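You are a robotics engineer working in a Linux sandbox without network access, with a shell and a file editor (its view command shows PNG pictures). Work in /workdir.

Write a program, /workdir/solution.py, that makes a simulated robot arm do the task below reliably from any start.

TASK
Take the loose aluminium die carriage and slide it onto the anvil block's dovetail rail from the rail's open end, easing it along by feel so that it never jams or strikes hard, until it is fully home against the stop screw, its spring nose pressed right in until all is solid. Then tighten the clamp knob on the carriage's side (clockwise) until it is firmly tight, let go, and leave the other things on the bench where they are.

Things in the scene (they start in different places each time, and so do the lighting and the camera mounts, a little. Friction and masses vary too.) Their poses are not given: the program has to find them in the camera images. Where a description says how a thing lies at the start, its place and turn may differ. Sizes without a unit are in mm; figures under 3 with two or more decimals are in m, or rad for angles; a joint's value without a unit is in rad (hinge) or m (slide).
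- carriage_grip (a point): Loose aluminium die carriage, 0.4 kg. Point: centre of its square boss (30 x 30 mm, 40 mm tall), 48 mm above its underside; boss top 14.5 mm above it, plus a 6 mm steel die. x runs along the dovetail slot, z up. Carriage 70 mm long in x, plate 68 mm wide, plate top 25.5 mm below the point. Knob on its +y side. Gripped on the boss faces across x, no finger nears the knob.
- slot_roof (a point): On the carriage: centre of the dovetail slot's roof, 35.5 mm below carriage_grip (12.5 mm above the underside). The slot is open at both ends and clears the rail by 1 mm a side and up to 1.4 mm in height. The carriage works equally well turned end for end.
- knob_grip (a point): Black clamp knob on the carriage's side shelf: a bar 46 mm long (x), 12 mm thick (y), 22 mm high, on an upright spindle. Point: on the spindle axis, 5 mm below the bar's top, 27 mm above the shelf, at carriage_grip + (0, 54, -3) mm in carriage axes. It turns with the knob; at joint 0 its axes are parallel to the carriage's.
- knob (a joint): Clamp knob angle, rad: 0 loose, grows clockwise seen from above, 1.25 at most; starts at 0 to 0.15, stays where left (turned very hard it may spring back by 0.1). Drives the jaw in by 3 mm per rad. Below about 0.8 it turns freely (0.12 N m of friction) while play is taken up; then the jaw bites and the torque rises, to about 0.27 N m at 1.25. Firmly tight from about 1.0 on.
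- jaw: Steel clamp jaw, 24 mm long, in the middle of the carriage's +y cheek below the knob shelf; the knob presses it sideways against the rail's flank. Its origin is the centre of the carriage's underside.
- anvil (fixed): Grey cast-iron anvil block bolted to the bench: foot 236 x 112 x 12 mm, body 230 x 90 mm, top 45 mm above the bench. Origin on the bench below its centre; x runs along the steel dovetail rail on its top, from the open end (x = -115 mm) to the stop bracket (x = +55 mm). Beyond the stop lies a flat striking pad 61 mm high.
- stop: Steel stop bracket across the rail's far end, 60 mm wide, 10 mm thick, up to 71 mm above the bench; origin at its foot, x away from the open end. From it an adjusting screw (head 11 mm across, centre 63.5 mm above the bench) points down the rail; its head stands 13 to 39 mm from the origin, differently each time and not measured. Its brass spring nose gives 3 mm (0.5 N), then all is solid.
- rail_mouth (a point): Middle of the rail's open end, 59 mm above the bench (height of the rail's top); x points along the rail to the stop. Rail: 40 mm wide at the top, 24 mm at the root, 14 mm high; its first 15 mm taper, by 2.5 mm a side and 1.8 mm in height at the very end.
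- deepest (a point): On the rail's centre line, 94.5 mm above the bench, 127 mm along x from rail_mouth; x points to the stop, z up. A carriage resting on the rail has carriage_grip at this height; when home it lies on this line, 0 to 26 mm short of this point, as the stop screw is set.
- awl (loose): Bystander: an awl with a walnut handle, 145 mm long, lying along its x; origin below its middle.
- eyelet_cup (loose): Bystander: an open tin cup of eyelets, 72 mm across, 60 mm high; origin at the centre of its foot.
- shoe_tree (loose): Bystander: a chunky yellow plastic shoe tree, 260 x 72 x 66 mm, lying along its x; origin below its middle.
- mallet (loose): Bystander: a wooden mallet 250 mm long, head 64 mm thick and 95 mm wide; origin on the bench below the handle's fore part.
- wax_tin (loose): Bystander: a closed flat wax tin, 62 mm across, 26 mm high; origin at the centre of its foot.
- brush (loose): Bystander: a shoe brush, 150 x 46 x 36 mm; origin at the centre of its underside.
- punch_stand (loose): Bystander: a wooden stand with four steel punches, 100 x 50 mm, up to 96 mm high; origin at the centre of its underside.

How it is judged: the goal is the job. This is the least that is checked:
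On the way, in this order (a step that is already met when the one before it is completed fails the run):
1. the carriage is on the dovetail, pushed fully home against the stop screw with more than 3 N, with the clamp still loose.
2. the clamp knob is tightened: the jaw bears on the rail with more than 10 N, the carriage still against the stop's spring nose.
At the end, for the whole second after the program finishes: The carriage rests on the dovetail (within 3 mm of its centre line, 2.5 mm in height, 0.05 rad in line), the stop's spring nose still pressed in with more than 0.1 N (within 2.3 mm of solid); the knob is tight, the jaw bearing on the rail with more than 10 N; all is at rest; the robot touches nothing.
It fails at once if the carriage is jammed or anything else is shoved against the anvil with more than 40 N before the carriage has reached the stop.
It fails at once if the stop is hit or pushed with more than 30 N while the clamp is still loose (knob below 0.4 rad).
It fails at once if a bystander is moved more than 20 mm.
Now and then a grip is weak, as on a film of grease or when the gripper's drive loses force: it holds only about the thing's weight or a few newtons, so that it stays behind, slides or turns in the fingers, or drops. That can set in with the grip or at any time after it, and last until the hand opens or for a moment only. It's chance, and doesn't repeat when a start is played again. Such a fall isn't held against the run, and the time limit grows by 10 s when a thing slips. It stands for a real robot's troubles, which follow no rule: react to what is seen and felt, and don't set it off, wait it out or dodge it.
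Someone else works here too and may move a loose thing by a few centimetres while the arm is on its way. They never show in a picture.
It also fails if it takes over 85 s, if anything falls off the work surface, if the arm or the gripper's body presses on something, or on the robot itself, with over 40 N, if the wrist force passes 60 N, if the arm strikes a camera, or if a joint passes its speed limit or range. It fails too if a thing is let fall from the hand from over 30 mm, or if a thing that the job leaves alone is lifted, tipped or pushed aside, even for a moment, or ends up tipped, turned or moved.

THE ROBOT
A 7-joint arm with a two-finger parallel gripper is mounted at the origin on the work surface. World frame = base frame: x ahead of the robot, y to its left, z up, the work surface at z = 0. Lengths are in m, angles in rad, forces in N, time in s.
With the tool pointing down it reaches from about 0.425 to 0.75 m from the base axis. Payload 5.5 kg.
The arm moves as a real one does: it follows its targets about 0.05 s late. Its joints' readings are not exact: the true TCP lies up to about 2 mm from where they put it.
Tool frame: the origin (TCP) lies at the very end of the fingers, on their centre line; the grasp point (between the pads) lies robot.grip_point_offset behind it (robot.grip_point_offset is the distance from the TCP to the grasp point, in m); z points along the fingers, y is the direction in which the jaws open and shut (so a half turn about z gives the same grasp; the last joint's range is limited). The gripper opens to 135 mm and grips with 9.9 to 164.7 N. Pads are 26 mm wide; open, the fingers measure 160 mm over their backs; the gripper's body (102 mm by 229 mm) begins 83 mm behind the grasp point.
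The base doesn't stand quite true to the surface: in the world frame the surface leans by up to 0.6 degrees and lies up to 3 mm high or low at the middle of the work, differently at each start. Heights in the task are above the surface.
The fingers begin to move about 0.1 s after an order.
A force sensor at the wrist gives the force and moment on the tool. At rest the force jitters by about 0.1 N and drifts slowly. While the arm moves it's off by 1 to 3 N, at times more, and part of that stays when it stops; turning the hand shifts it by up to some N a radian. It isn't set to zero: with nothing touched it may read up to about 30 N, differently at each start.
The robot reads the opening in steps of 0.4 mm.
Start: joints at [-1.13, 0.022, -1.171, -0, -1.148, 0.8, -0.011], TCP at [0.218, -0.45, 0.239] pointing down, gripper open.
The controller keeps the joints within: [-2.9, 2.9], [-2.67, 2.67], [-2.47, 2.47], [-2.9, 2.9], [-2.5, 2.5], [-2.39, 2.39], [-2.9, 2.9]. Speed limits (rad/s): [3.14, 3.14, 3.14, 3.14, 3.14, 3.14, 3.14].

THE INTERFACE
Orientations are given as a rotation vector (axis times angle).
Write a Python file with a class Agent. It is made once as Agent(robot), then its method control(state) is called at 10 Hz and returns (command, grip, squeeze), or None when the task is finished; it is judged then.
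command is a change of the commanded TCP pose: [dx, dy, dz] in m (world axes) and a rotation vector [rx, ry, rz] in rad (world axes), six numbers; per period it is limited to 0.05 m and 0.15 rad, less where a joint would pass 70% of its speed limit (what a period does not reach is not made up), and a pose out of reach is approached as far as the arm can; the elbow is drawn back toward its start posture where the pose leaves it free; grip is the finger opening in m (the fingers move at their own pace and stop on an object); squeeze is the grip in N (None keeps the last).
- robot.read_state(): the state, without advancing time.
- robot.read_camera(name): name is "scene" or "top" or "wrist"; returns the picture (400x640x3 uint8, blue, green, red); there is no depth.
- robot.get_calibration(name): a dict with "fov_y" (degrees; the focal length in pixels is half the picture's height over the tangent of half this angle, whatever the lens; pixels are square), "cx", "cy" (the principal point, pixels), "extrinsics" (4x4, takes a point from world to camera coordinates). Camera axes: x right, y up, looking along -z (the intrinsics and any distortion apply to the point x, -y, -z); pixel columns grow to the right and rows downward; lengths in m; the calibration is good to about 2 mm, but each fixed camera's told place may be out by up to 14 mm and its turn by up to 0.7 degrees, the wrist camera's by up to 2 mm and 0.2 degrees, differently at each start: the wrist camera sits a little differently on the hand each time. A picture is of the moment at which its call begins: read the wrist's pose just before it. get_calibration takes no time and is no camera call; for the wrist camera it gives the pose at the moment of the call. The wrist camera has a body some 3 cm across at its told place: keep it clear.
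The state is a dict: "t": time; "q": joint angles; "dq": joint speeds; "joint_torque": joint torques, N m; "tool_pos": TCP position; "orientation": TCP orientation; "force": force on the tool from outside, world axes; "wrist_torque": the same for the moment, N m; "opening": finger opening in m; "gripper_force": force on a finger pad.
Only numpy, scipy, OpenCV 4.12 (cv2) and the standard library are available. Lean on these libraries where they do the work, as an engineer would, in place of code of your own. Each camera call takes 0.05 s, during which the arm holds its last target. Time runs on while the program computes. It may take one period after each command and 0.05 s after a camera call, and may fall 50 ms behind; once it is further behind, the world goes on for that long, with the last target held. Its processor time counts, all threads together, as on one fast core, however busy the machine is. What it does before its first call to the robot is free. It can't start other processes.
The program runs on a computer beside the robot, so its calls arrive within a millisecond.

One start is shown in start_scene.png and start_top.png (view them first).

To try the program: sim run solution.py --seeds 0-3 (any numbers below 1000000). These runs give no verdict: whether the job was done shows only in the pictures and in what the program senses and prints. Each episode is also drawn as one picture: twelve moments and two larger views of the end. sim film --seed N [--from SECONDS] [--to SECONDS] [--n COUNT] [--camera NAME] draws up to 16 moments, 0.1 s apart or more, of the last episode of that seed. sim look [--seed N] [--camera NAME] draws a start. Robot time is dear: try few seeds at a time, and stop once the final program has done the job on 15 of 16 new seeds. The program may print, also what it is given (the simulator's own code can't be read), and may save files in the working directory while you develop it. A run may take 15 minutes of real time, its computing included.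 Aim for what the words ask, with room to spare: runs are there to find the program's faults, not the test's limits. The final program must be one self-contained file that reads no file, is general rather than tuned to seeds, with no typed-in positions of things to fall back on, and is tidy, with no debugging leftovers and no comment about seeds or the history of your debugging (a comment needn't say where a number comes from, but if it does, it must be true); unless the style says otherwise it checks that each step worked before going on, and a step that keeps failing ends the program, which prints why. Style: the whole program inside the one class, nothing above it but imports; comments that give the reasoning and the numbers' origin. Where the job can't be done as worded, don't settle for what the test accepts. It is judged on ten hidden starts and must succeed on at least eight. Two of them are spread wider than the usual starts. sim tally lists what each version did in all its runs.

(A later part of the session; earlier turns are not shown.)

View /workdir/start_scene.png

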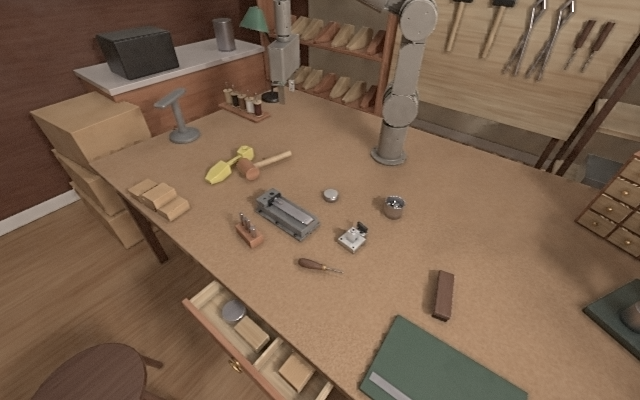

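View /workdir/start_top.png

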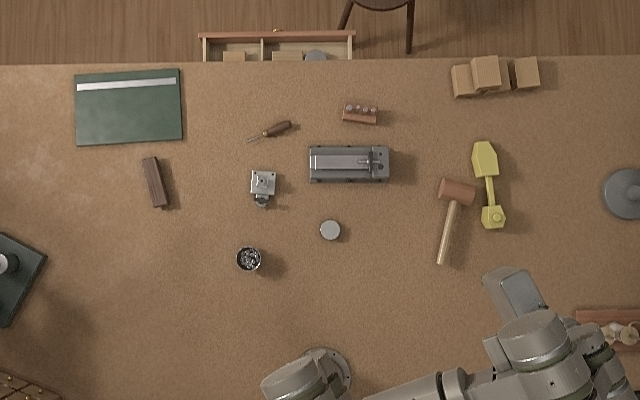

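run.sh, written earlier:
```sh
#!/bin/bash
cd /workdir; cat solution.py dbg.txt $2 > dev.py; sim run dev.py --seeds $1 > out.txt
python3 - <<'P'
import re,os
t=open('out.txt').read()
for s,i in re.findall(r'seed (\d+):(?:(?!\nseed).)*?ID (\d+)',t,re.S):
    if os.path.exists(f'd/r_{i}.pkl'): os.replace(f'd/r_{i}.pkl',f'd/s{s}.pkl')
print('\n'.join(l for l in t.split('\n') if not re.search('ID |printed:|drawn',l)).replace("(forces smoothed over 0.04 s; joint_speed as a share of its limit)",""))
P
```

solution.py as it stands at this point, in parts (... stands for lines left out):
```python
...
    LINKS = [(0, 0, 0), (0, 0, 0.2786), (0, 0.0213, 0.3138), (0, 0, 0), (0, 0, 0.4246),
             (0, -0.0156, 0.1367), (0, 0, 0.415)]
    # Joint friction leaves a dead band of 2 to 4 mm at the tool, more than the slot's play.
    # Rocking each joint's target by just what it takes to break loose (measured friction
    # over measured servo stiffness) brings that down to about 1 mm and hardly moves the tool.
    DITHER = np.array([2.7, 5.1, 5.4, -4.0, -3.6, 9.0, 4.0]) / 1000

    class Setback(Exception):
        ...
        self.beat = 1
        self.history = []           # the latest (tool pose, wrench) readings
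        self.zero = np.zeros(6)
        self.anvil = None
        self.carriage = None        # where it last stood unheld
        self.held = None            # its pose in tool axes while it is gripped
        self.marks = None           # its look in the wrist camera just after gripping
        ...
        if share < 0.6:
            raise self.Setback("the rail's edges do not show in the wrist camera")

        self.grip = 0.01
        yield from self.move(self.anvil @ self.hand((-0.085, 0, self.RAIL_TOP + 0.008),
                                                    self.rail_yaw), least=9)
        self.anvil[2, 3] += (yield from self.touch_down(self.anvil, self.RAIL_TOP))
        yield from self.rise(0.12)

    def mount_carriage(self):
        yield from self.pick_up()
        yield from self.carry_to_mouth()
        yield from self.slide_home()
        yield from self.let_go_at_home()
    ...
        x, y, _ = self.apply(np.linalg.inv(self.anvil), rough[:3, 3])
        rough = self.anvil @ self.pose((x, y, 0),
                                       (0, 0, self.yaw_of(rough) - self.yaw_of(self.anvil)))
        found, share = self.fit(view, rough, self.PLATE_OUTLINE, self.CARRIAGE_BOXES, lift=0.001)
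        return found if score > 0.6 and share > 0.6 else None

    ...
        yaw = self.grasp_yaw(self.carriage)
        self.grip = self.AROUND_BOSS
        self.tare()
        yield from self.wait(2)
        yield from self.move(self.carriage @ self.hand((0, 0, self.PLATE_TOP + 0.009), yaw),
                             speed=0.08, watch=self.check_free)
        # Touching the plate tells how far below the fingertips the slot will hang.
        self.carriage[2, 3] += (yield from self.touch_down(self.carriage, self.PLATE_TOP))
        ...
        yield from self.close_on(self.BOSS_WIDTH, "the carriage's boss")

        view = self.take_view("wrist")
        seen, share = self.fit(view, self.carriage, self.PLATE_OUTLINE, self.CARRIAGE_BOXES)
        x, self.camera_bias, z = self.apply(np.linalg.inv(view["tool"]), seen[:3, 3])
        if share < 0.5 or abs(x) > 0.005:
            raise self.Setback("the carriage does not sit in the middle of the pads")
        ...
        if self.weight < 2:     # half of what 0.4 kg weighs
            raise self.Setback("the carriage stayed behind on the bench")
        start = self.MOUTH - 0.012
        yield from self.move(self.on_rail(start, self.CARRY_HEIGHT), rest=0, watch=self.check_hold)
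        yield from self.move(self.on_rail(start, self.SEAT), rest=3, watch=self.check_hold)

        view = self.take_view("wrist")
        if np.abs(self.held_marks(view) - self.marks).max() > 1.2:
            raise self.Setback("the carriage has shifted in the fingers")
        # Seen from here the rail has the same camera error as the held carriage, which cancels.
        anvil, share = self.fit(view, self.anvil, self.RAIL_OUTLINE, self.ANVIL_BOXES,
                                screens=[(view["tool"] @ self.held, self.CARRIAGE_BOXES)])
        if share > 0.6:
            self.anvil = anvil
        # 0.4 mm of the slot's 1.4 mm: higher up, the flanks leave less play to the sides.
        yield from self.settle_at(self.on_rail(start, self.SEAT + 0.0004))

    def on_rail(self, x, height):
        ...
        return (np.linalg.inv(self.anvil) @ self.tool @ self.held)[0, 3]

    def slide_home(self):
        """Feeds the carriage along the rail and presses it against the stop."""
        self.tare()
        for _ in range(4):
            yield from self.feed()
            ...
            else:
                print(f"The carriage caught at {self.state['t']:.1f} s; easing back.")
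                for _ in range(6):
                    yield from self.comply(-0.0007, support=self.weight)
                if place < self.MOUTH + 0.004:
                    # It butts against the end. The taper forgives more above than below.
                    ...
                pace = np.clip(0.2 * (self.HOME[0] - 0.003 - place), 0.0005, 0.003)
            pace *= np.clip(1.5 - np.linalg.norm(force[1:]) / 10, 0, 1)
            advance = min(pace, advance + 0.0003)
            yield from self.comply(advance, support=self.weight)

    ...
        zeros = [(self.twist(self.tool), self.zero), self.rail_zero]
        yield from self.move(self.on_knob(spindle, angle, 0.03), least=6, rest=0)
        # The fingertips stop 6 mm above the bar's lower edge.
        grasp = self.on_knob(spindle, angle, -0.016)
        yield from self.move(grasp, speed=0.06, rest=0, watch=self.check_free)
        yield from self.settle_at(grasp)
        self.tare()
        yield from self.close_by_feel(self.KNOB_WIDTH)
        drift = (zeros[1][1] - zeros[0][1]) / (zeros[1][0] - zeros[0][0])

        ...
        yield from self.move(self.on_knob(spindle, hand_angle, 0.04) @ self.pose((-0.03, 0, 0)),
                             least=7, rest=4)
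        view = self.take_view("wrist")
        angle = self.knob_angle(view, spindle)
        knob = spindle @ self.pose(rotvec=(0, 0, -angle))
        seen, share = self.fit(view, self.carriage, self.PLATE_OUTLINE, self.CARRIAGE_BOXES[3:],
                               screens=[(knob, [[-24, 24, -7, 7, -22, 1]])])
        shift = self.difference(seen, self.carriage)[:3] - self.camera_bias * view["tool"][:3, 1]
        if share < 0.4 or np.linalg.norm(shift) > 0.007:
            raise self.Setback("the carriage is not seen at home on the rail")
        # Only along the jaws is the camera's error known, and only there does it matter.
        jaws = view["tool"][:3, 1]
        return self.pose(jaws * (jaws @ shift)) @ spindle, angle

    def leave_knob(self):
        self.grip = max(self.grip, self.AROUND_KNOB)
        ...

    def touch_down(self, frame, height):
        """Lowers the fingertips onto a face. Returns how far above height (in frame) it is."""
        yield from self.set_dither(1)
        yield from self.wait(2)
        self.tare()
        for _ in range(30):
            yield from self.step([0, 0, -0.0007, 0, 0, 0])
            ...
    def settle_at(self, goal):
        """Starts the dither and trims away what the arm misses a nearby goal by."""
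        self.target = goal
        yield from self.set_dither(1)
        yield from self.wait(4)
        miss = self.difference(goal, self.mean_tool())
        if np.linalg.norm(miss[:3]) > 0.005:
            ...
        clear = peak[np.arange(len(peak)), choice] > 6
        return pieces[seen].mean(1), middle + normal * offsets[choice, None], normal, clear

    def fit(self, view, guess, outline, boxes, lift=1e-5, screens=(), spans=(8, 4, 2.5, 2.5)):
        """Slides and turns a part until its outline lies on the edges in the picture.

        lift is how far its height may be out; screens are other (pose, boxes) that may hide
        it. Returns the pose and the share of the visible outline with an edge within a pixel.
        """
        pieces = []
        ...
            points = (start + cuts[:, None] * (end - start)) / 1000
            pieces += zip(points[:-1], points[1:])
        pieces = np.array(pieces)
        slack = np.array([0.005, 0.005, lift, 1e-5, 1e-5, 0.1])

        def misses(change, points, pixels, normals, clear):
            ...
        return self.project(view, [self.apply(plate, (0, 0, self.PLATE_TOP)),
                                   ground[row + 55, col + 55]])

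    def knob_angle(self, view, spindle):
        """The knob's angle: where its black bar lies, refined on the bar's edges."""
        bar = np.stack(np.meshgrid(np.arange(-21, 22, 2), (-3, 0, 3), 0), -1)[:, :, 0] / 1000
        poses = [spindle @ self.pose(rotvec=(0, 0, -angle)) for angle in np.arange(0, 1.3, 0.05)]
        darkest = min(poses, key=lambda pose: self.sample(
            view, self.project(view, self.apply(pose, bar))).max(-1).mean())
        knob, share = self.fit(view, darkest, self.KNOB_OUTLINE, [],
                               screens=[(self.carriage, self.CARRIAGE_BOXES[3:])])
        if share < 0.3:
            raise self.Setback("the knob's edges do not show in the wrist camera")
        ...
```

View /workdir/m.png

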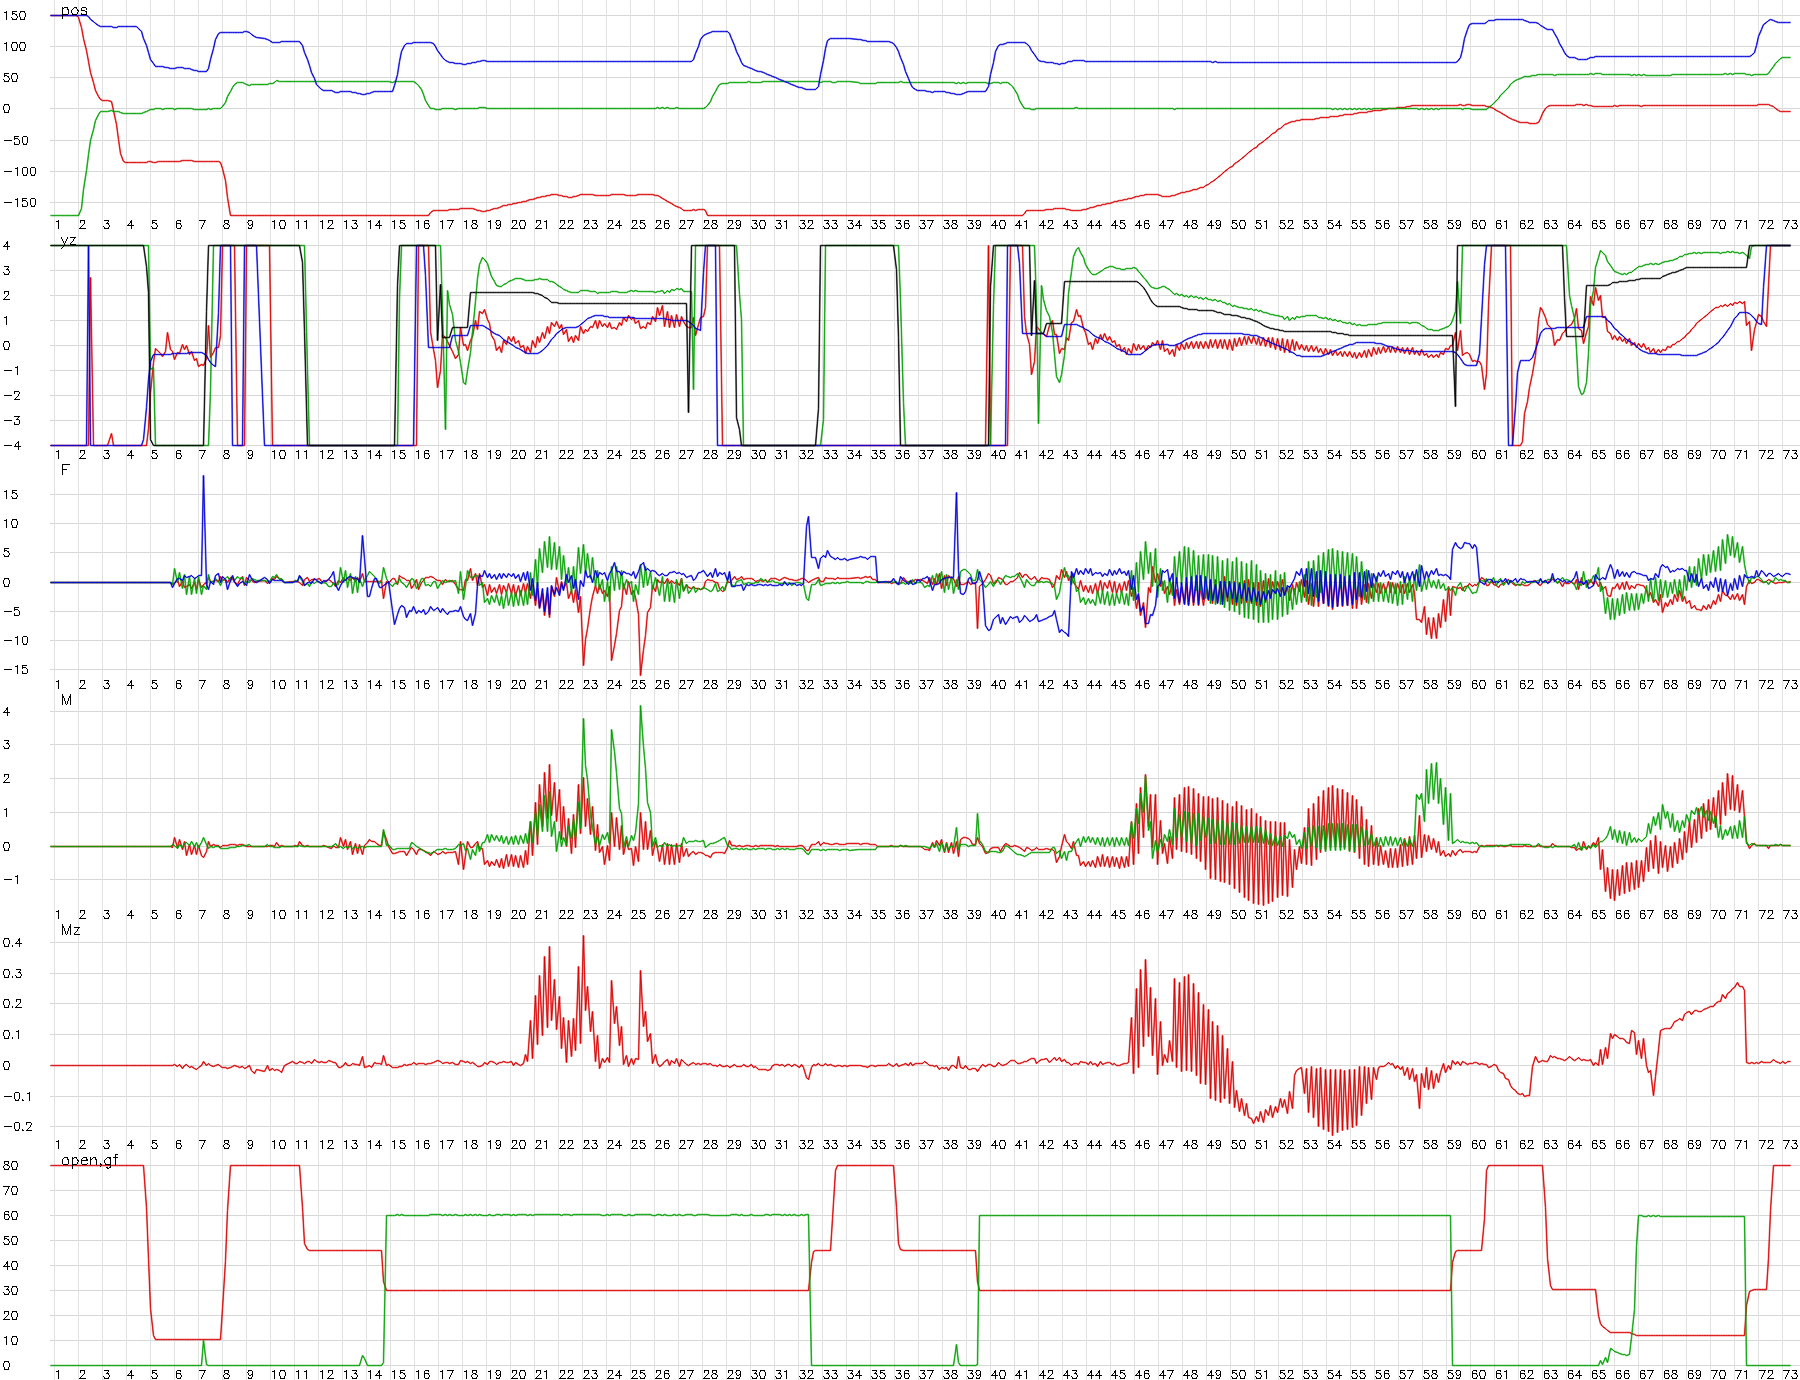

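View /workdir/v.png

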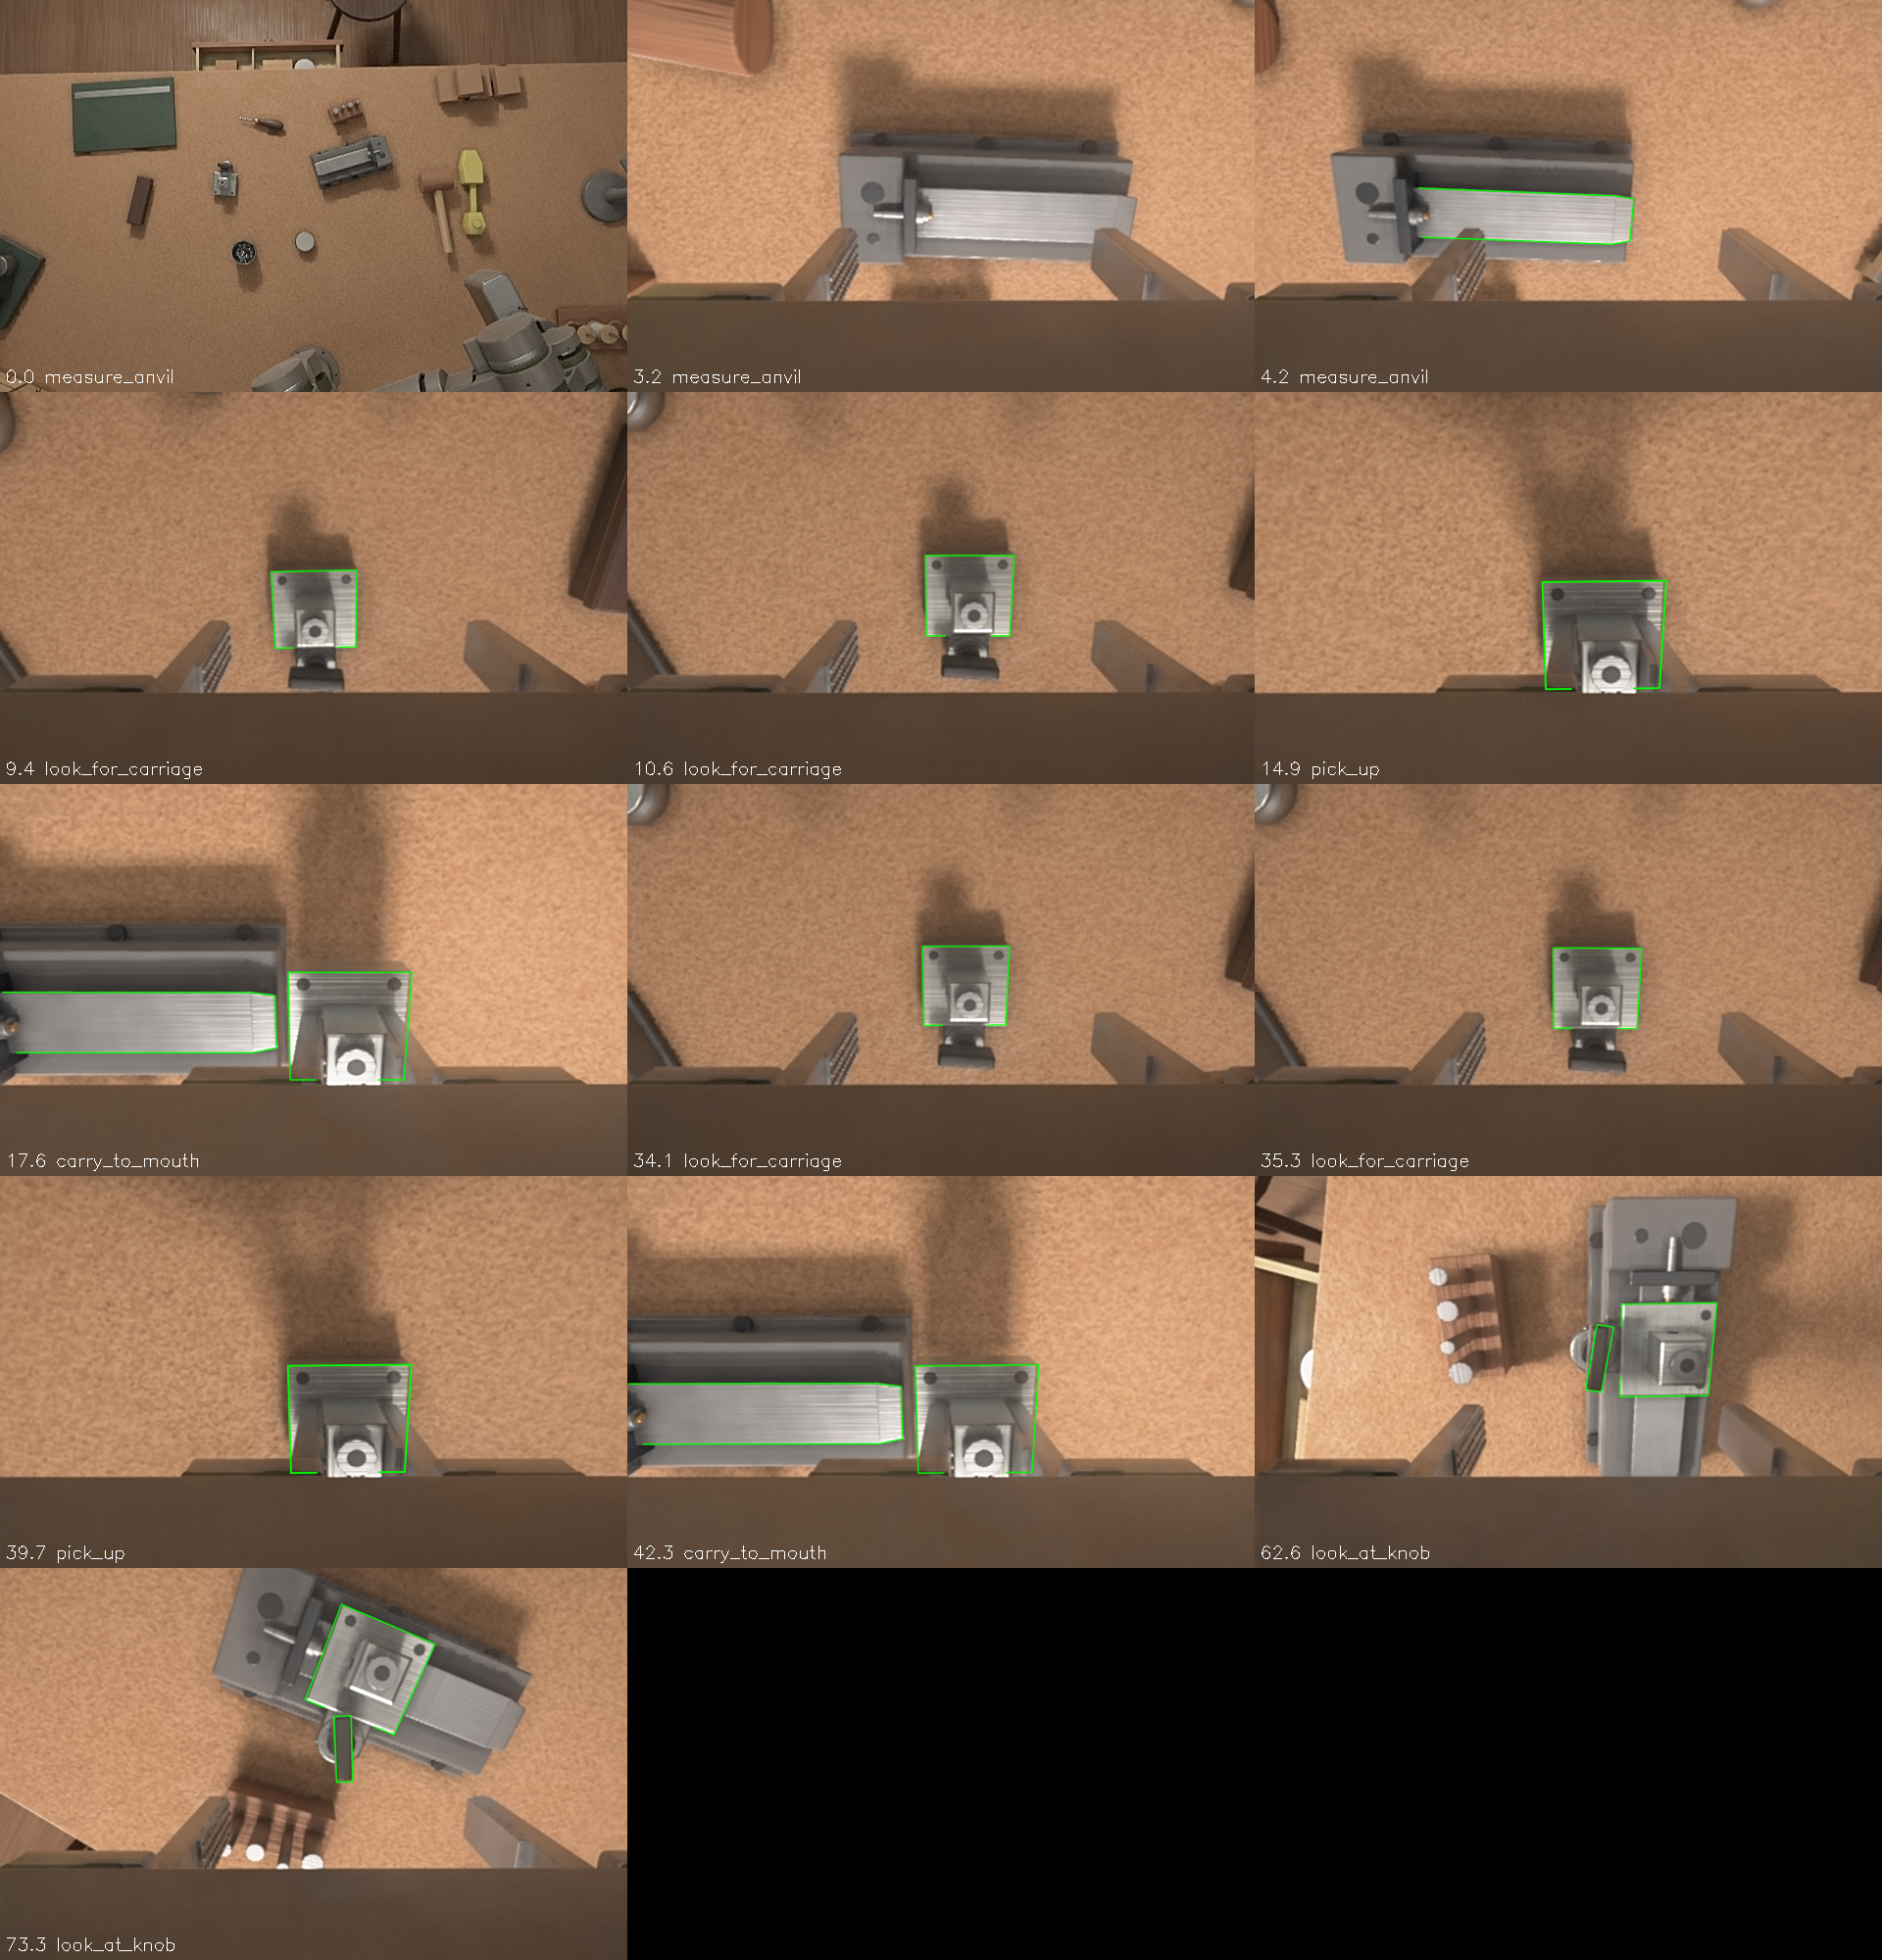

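```bash
cd /workdir; cat > ed.py <<'E'
class Ed:
    def __enter__(s): s.s=open('/workdir/solution.py').read(); return s
    def __call__(s,a,b):
        assert a in s.s,a; s.s=s.s.replace(a,b)
    def fn(s,name,b):
        import re
        i=s.s.index('    def %s('%name); m=re.search(r'\n    (def |# ---|@)',s.s[i:]); j=i+m.start()+1 if m else len(s.s)
        s.s=s.s[:i]+(b.strip('\n')+'\n\n' if b else '')+s.s[j:]
    def __exit__(s,*e):
        if e[0] is None: open('/workdir/solution.py','w').write(s.s.rstrip()+'\n')
E
python3 - <<'E'
from ed import *
with Ed() as e:
    e(", support=self.weight)",", ride=True)")
    e.fn('comply','''
    def comply(self, advance, turn=0.0, ride=False):
        """One step along the rail (and clockwise), giving way to forces across it.

        With ride, the held carriage sinks until the rail bears part or all of its weight:
        that is where the dovetail leaves it most play to the sides.
        """
        force = self.anvil[:3, :3].T @ self.wrench()[:3]
        least, most = -1, 1
        if ride:
            least = 2.5 if self.progress() > self.MOUTH + 0.012 else -1   # near the taper's end
            most = self.weight + 2
        excess = force[1:] - np.clip(force[1:], [-1, least], [1, most])
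        # 0.03 mm per N against some 10 N per mm sheds about a third of the force each period.
        give = np.clip(3e-5 * excess, -0.0005, 0.0005)
        yield from self.step(np.r_[self.anvil[:3, :3] @ np.r_[advance, give],
                                   -turn * self.anvil[:3, 2]])
''')
    e.fn('settle_at','''
    def settle_at(self, goal, watch):
        """Goes to a nearby goal exactly, and leaves the dither on for the contact to come."""
        yield from self.set_dither(1)
        yield from self.move(self.displaced(goal, -self.servo_error), speed=0.05, rest=5,
                             watch=watch)
        if np.linalg.norm(self.difference(goal, self.mean_tool())[:3]) > 0.003:
            raise self.Setback("the arm does not reach its goal")
''')
    e('''        self.grip = 0.01
        yield from self.move(self.anvil @ self.hand((-0.085, 0, self.RAIL_TOP + 0.008),
                                                    self.rail_yaw), least=9)
''','''        self.grip = 0.01
        self.tare()
        yield from self.settle_at(self.anvil @ self.hand((-0.085, 0, self.RAIL_TOP + 0.007),
                                                         self.rail_yaw), self.check_free)
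        # The target began as a reading of the arm at rest, which is a little off the
        # controller's own. Dithering in free air lays that constant difference bare.
        yield from self.wait(6)
        self.servo_error = self.difference(self.mean_tool(), self.target)
''')
    e("        self.anvil = None\n","        self.servo_error = np.zeros(6)\n        self.anvil = None\n")
    e('''        yield from self.set_dither(1)
        yield from self.wait(2)
        self.tare()
        for _ in range(30):
            yield from self.step([0, 0, -0.0007, 0, 0, 0])''','''        for _ in range(40):
            yield from self.step([0, 0, -0.0005, 0, 0, 0])''')
    e('''        yield from self.wait(2)
        yield from self.move(self.carriage @ self.hand((0, 0, self.PLATE_TOP + 0.009), yaw),
                             speed=0.08, watch=self.check_free)''','''        yield from self.set_dither(1)
        yield from self.move(self.carriage @ self.hand((0, 0, self.PLATE_TOP + 0.008), yaw),
                             speed=0.07, watch=self.check_free)''')
    e('''        yield from self.move(self.on_rail(start, self.CARRY_HEIGHT), rest=0, watch=self.check_hold)
        yield from self.move(self.on_rail(start, self.SEAT), rest=3, watch=self.check_hold)

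''','''        yield from self.move(self.on_rail(start, self.CARRY_HEIGHT), rest=0, watch=self.check_hold)
        yield from self.move(self.on_rail(start, self.SEAT), rest=4, watch=self.check_hold)
        self.tare()

''')
    e('''        # 0.4 mm of the slot's 1.4 mm: higher up, the flanks leave less play to the sides.
        yield from self.settle_at(self.on_rail(start, self.SEAT + 0.0004))''','''        yield from self.settle_at(self.on_rail(self.MOUTH - 0.005, self.SEAT), self.check_hold)''')
    e("            self.anvil = anvil\n","            self.anvil = self.pose(-self.camera_bias * view[\"tool\"][:3, 1]) @ anvil\n")
    e('''against the stop."""
        self.tare()
''','''against the stop."""
''')
    e('''        grasp = self.on_knob(spindle, angle, -0.016)
        yield from self.move(grasp, speed=0.06, rest=0, watch=self.check_free)
        yield from self.settle_at(grasp)
        self.tare()
''','''        yield from self.settle_at(self.on_knob(spindle, angle, -0.016), self.check_free)
''')
    e(", lift=0.001)",")");e("lift=1e-5, ","");e("0.005, lift, 1e-5","0.005, 1e-5, 1e-5")
    e('''        lift is how far its height may be out; screens are other (pose, boxes) that may hide
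        it. Returns the pose and the share of the visible outline with an edge within a pixel.''','''        Its height and lean stay as guessed; screens are other (pose, boxes) that may hide it.
        Returns the pose and the share of the visible outline with an edge within a pixel.''')
    e('''        angle = self.knob_angle(view, spindle)
        knob = spindle @ self.pose(rotvec=(0, 0, -angle))
        seen, share = self.fit(view, self.carriage, self.PLATE_OUTLINE, self.CARRIAGE_BOXES[3:],
                               screens=[(knob, [[-24, 24, -7, 7, -22, 1]])])
''','''        seen, share = self.fit(view, self.carriage, self.PLATE_OUTLINE, self.CARRIAGE_BOXES)
''')
    e("@ spindle, angle\n","@ spindle, self.knob_angle(view, seen)\n")
    e('''view, spindle):
        """The knob's angle: where its black bar lies, refined on the bar's edges."""
''','''view, carriage):
        """The knob's angle: where its black bar lies, refined on the bar's edges."""
        spindle = carriage @ self.pose(self.KNOB_TOP)
''')
    e("screens=[(self.carriage, self.CARRIAGE_BOXES[3:])]","screens=[(carriage, self.CARRIAGE_BOXES[3:])], spans=(3, 2.5)")
    e("[2.7, 5.1, 5.4, -4.0, -3.6, 9.0, 4.0]","[2.5, 4.6, 4.9, -3.6, -3.3, 8.1, 3.6]")
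    e("by just what it takes","by nearly what it takes")
E
./run.sh 1-2; python3 show.py 2;cp m.png m2.png; python3 show.py 1
```

View /workdir/m.png

View /workdir/m2.png

```text
seed 1: stopped at 85.00 s: out of time (85.0 s, 2.04 s of it while the program computed)
  peaks : {'wrist_N': 16.74, 'joint_speed': 0.39}
    The carriage caught at 23.6 s; easing back.
    The carriage caught at 24.9 s; easing back.
    The carriage caught at 26.0 s; easing back.
    The carriage caught at 27.2 s; easing back.
    Setback at 27.8 s: the carriage will not slide home.
    The carriage caught at 48.6 s; easing back.
    The carriage caught at 49.8 s; easing back.
    The carriage caught at 51.0 s; easing back.
    The carriage caught at 52.2 s; easing back.
    Setback at 52.8 s: the carriage will not slide home.
    The carriage caught at 73.5 s; easing back.
    The carriage caught at 74.7 s; easing back.
    The carriage caught at 75.9 s; easing back.
    The carriage caught at 77.2 s; easing back.
    Setback at 77.8 s: the carriage will not slide home.
seed 2: stopped at 85.00 s: out of time (85.0 s, 1.99 s of it while the program computed)
  peaks : {'wrist_N': 16.21, 'joint_speed': 0.33}; upsets: ['carriage was moved 19 mm at 9.6 s']
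    The carriage caught at 23.4 s; easing back.
    The carriage caught at 24.7 s; easing back.
    The carriage caught at 25.9 s; easing back.
    The carriage caught at 27.1 s; easing back.
    Setback at 27.7 s: the carriage will not slide home.
    The carriage caught at 49.2 s; easing back.
    The carriage caught at 50.5 s; easing back.
    The carriage caught at 51.7 s; easing back.
    The carriage caught at 53.0 s; easing back.
    Setback at 53.6 s: the carriage will not slide home.
    The carriage caught at 75.0 s; easing back.
    The carriage caught at 76.3 s; easing back.
    The carriage caught at 77.5 s; easing back.
    The carriage caught at 78.7 s; easing back.
    Setback at 79.3 s: the carriage will not slide home.
2 run

0.0 search [(array([ 0.51, -0.2 ]), -1.78, 0.9)]
0.0 search [(array([0.59, 0.24]), -2.09, 0.87)]
3.4 search [(array([ 0.5 , -0.21]), -1.81, 0.88)]
3.4 fit measure_anvil [ 2.7   1.53 -0.   -4.18] 0.99
touch 0.17
10.5 search [(array([0.59, 0.23]), -1.99, 0.82)]
10.5 fit look_for_carriage [  0.23   1.19  -0.   -54.6 ] 0.93
11.7 search [(array([0.59, 0.23]), -2.09, 0.85)]
11.7 fit look_for_carriage [-0.22 -0.1  -0.   52.81] 0.98
touch -0.61
16.7 fit pick_up [ 0.05 -1.07 -0.    1.92] 0.86
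16.7 fit held_marks [-0.01 -0.03 -0.    3.02] 0.86
19.6 fit held_marks [ 0.15 -0.25 -0.    1.02] 0.96
marks [-0.32  0.31 -0.41 -0.79]
19.6 fit carry_to_mouth [ 0.24  0.2  -0.    1.04] 1.00
36.2 search [(array([0.59, 0.23]), -1.99, 0.83)]
36.2 fit look_for_carriage [ -0.56   1.87  -0.   -48.41] 0.96
37.4 search [(array([0.59, 0.23]), -1.99, 0.86)]
37.4 fit look_for_carriage [  0.06  -0.02  -0.   -49.3 ] 0.93
touch -0.63
42.5 fit pick_up [-0.31 -0.85 -0.    4.34] 0.89
42.5 fit held_marks [-0.01 -0.   -0.    4.81] 0.93
45.4 fit held_marks [ 0.43 -0.16 -0.    8.32] 1.00
marks [-0.1   0.74 -0.41 -0.59]
45.4 fit carry_to_mouth [-0.03 -0.25 -0.    1.25] 1.00
62.1 search [(array([0.59, 0.22]), -1.99, 0.83)]
62.1 fit look_for_carriage [ -0.33   1.71  -0.   -46.32] 0.93
63.3 search [(array([0.59, 0.23]), -1.99, 0.86)]
63.3 fit look_for_carriage [ -0.26   0.05  -0.   -48.35] 0.93
touch -0.57
68.3 fit pick_up [-0.07 -0.72 -0.    4.31] 0.86
68.3 fit held_marks [ 0.01 -0.09 -0.    3.64] 0.86
71.2 fit held_marks [ 0.38 -0.11 -0.    8.58] 0.96
marks [ 0.08  0.55 -0.42 -0.59]
71.2 fit carry_to_mouth [-0.12 -0.3  -0.   -1.23] 1.00
0.0 measure_anvil; 3.4 settle_at; 5.9 measure_anvil; 6.5 touch_down; 8.1 measure_anvil; 8.7 look_for_carriage; 11.7 pick_up; 13.7 touch_down; 15.6 pick_up; 16.3 close_on; 16.7 carry_to_mouth; 19.6 settle_at; 21.0 feed; 23.4 slide_home; 24.0 feed; 24.7 slide_home; 25.3 feed; 25.9 slide_home; 26.5 feed; 27.1 slide_home; 27.7 set_down; 34.4 put_back; 35.3 look_for_carriage; 37.4 pick_up; 39.4 touch_down; 41.4 pick_up; 42.1 close_on; 42.5 carry_to_mouth; 45.4 settle_at; 46.8 feed; 49.2 slide_home; 49.8 feed; 50.5 slide_home; 51.1 feed; 51.7 slide_home; 52.3 feed; 53.0 slide_home; 53.6 set_down; 60.3 put_back; 61.2 look_for_carriage; 63.3 pick_up; 65.3 touch_down; 67.2 pick_up; 67.9 close_on; 68.3 carry_to_mouth; 71.2 settle_at; 72.6 feed; 75.0 slide_home; 75.6 feed; 76.3 slide_home; 76.9 feed; 77.5 slide_home; 78.1 feed; 78.7 slide_home; 79.3 set_down; 0.0 search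 [(array([ 0.64, -0.12]), -1.26, 0.88)]
0.0 search [(array([0.57, 0.28]), -1.68, 0.85)]
4.2 search [(array([ 0.65, -0.14]), -1.31, 0.87)]
4.2 fit measure_anvil [-0.18  0.96  0.   12.95] 1.00
touch 0.02
11.0 search [(array([0.58, 0.25]), -1.68, 0.82)]
11.0 fit look_for_carriage [ 0.21 -0.11 -0.   20.28] 0.74
12.2 search [(array([0.58, 0.25]), -1.68, 0.86)]
12.2 fit look_for_carriage [ 0.03 -0.15 -0.   18.01] 0.72
touch 0.85
17.0 fit pick_up [ 0.09 -2.17 -0.   12.43] 1.00
17.0 fit held_marks [-0.01 -0.03 -0.   11.81] 1.00
19.7 fit held_marks [ 0.22  0.02 -0.   13.7 ] 1.00
marks [-0.04  0.36  0.22  0.19]
19.7 fit carry_to_mouth [ 0.11  0.63  0.   -0.68] 1.00
36.1 search [(array([0.58, 0.25]), -1.68, 0.86)]
36.1 fit look_for_carriage [-0.49  0.07 -0.   29.71] 0.74
37.2 search [(array([0.58, 0.25]), -1.68, 0.86)]
37.2 fit look_for_carriage [ 0.02 -0.03 -0.   27.87] 0.74
touch 0.84
42.0 fit pick_up [ 0.05 -1.82 -0.   12.02] 1.00
42.0 fit held_marks [-0.01 -0.05 -0.   12.17] 1.00
44.7 fit held_marks [ 0.17  0.03 -0.    9.74] 0.89
marks [0.04 0.27 0.42 0.17]
44.7 fit carry_to_mouth [ 0.53 -1.52  0.    0.74] 1.00
61.0 search [(array([0.58, 0.25]), -1.68, 0.86)]
61.0 fit look_for_carriage [-0.55  0.11 -0.   35.47] 0.74
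62.1 search [(array([0.58, 0.25]), -1.68, 0.85)]
62.1 fit look_for_carriage [ 0.02 -0.88 -0.   36.63] 0.72
touch 0.85
66.9 fit pick_up [ 0.35 -1.91 -0.   14.27] 1.00
66.9 fit held_marks [ 0.01  0.01 -0.   13.71] 1.00
69.6 fit held_marks [ 0.02  0.02 -0.   12.54] 0.96
marks [ 0.01  0.02  0.44 -0.  ]
69.6 fit carry_to_mouth [ 0.48 -1.44 -0.    1.95] 1.00
0.0 measure_anvil; 4.2 settle_at; 6.6 measure_anvil; 7.2 touch_down; 8.8 measure_anvil; 9.4 look_for_carriage; 12.2 pick_up; 14.3 touch_down; 15.9 pick_up; 16.6 close_on; 17.0 carry_to_mouth; 19.7 settle_at; 21.2 feed; 23.6 slide_home; 24.2 feed; 24.9 slide_home; 25.5 feed; 26.0 slide_home; 26.6 feed; 27.2 slide_home; 27.8 set_down; 34.3 put_back; 35.2 look_for_carriage; 37.2 pick_up; 39.3 touch_down; 40.9 pick_up; 41.6 close_on; 42.0 carry_to_mouth; 44.7 settle_at; 46.2 feed; 48.6 slide_home; 49.2 feed; 49.8 slide_home; 50.4 feed; 51.0 slide_home; 51.6 feed; 52.2 slide_home; 52.8 set_down; 59.2 put_back; 60.1 look_for_carriage; 62.1 pick_up; 64.2 touch_down; 65.8 pick_up; 66.5 close_on; 66.9 carry_to_mouth; 69.6 settle_at; 71.1 feed; 73.5 slide_home; 74.1 feed; 74.7 slide_home; 75.3 feed; 75.9 slide_home; 76.5 feed; 77.2 slide_home; 77.8 set_down;
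```

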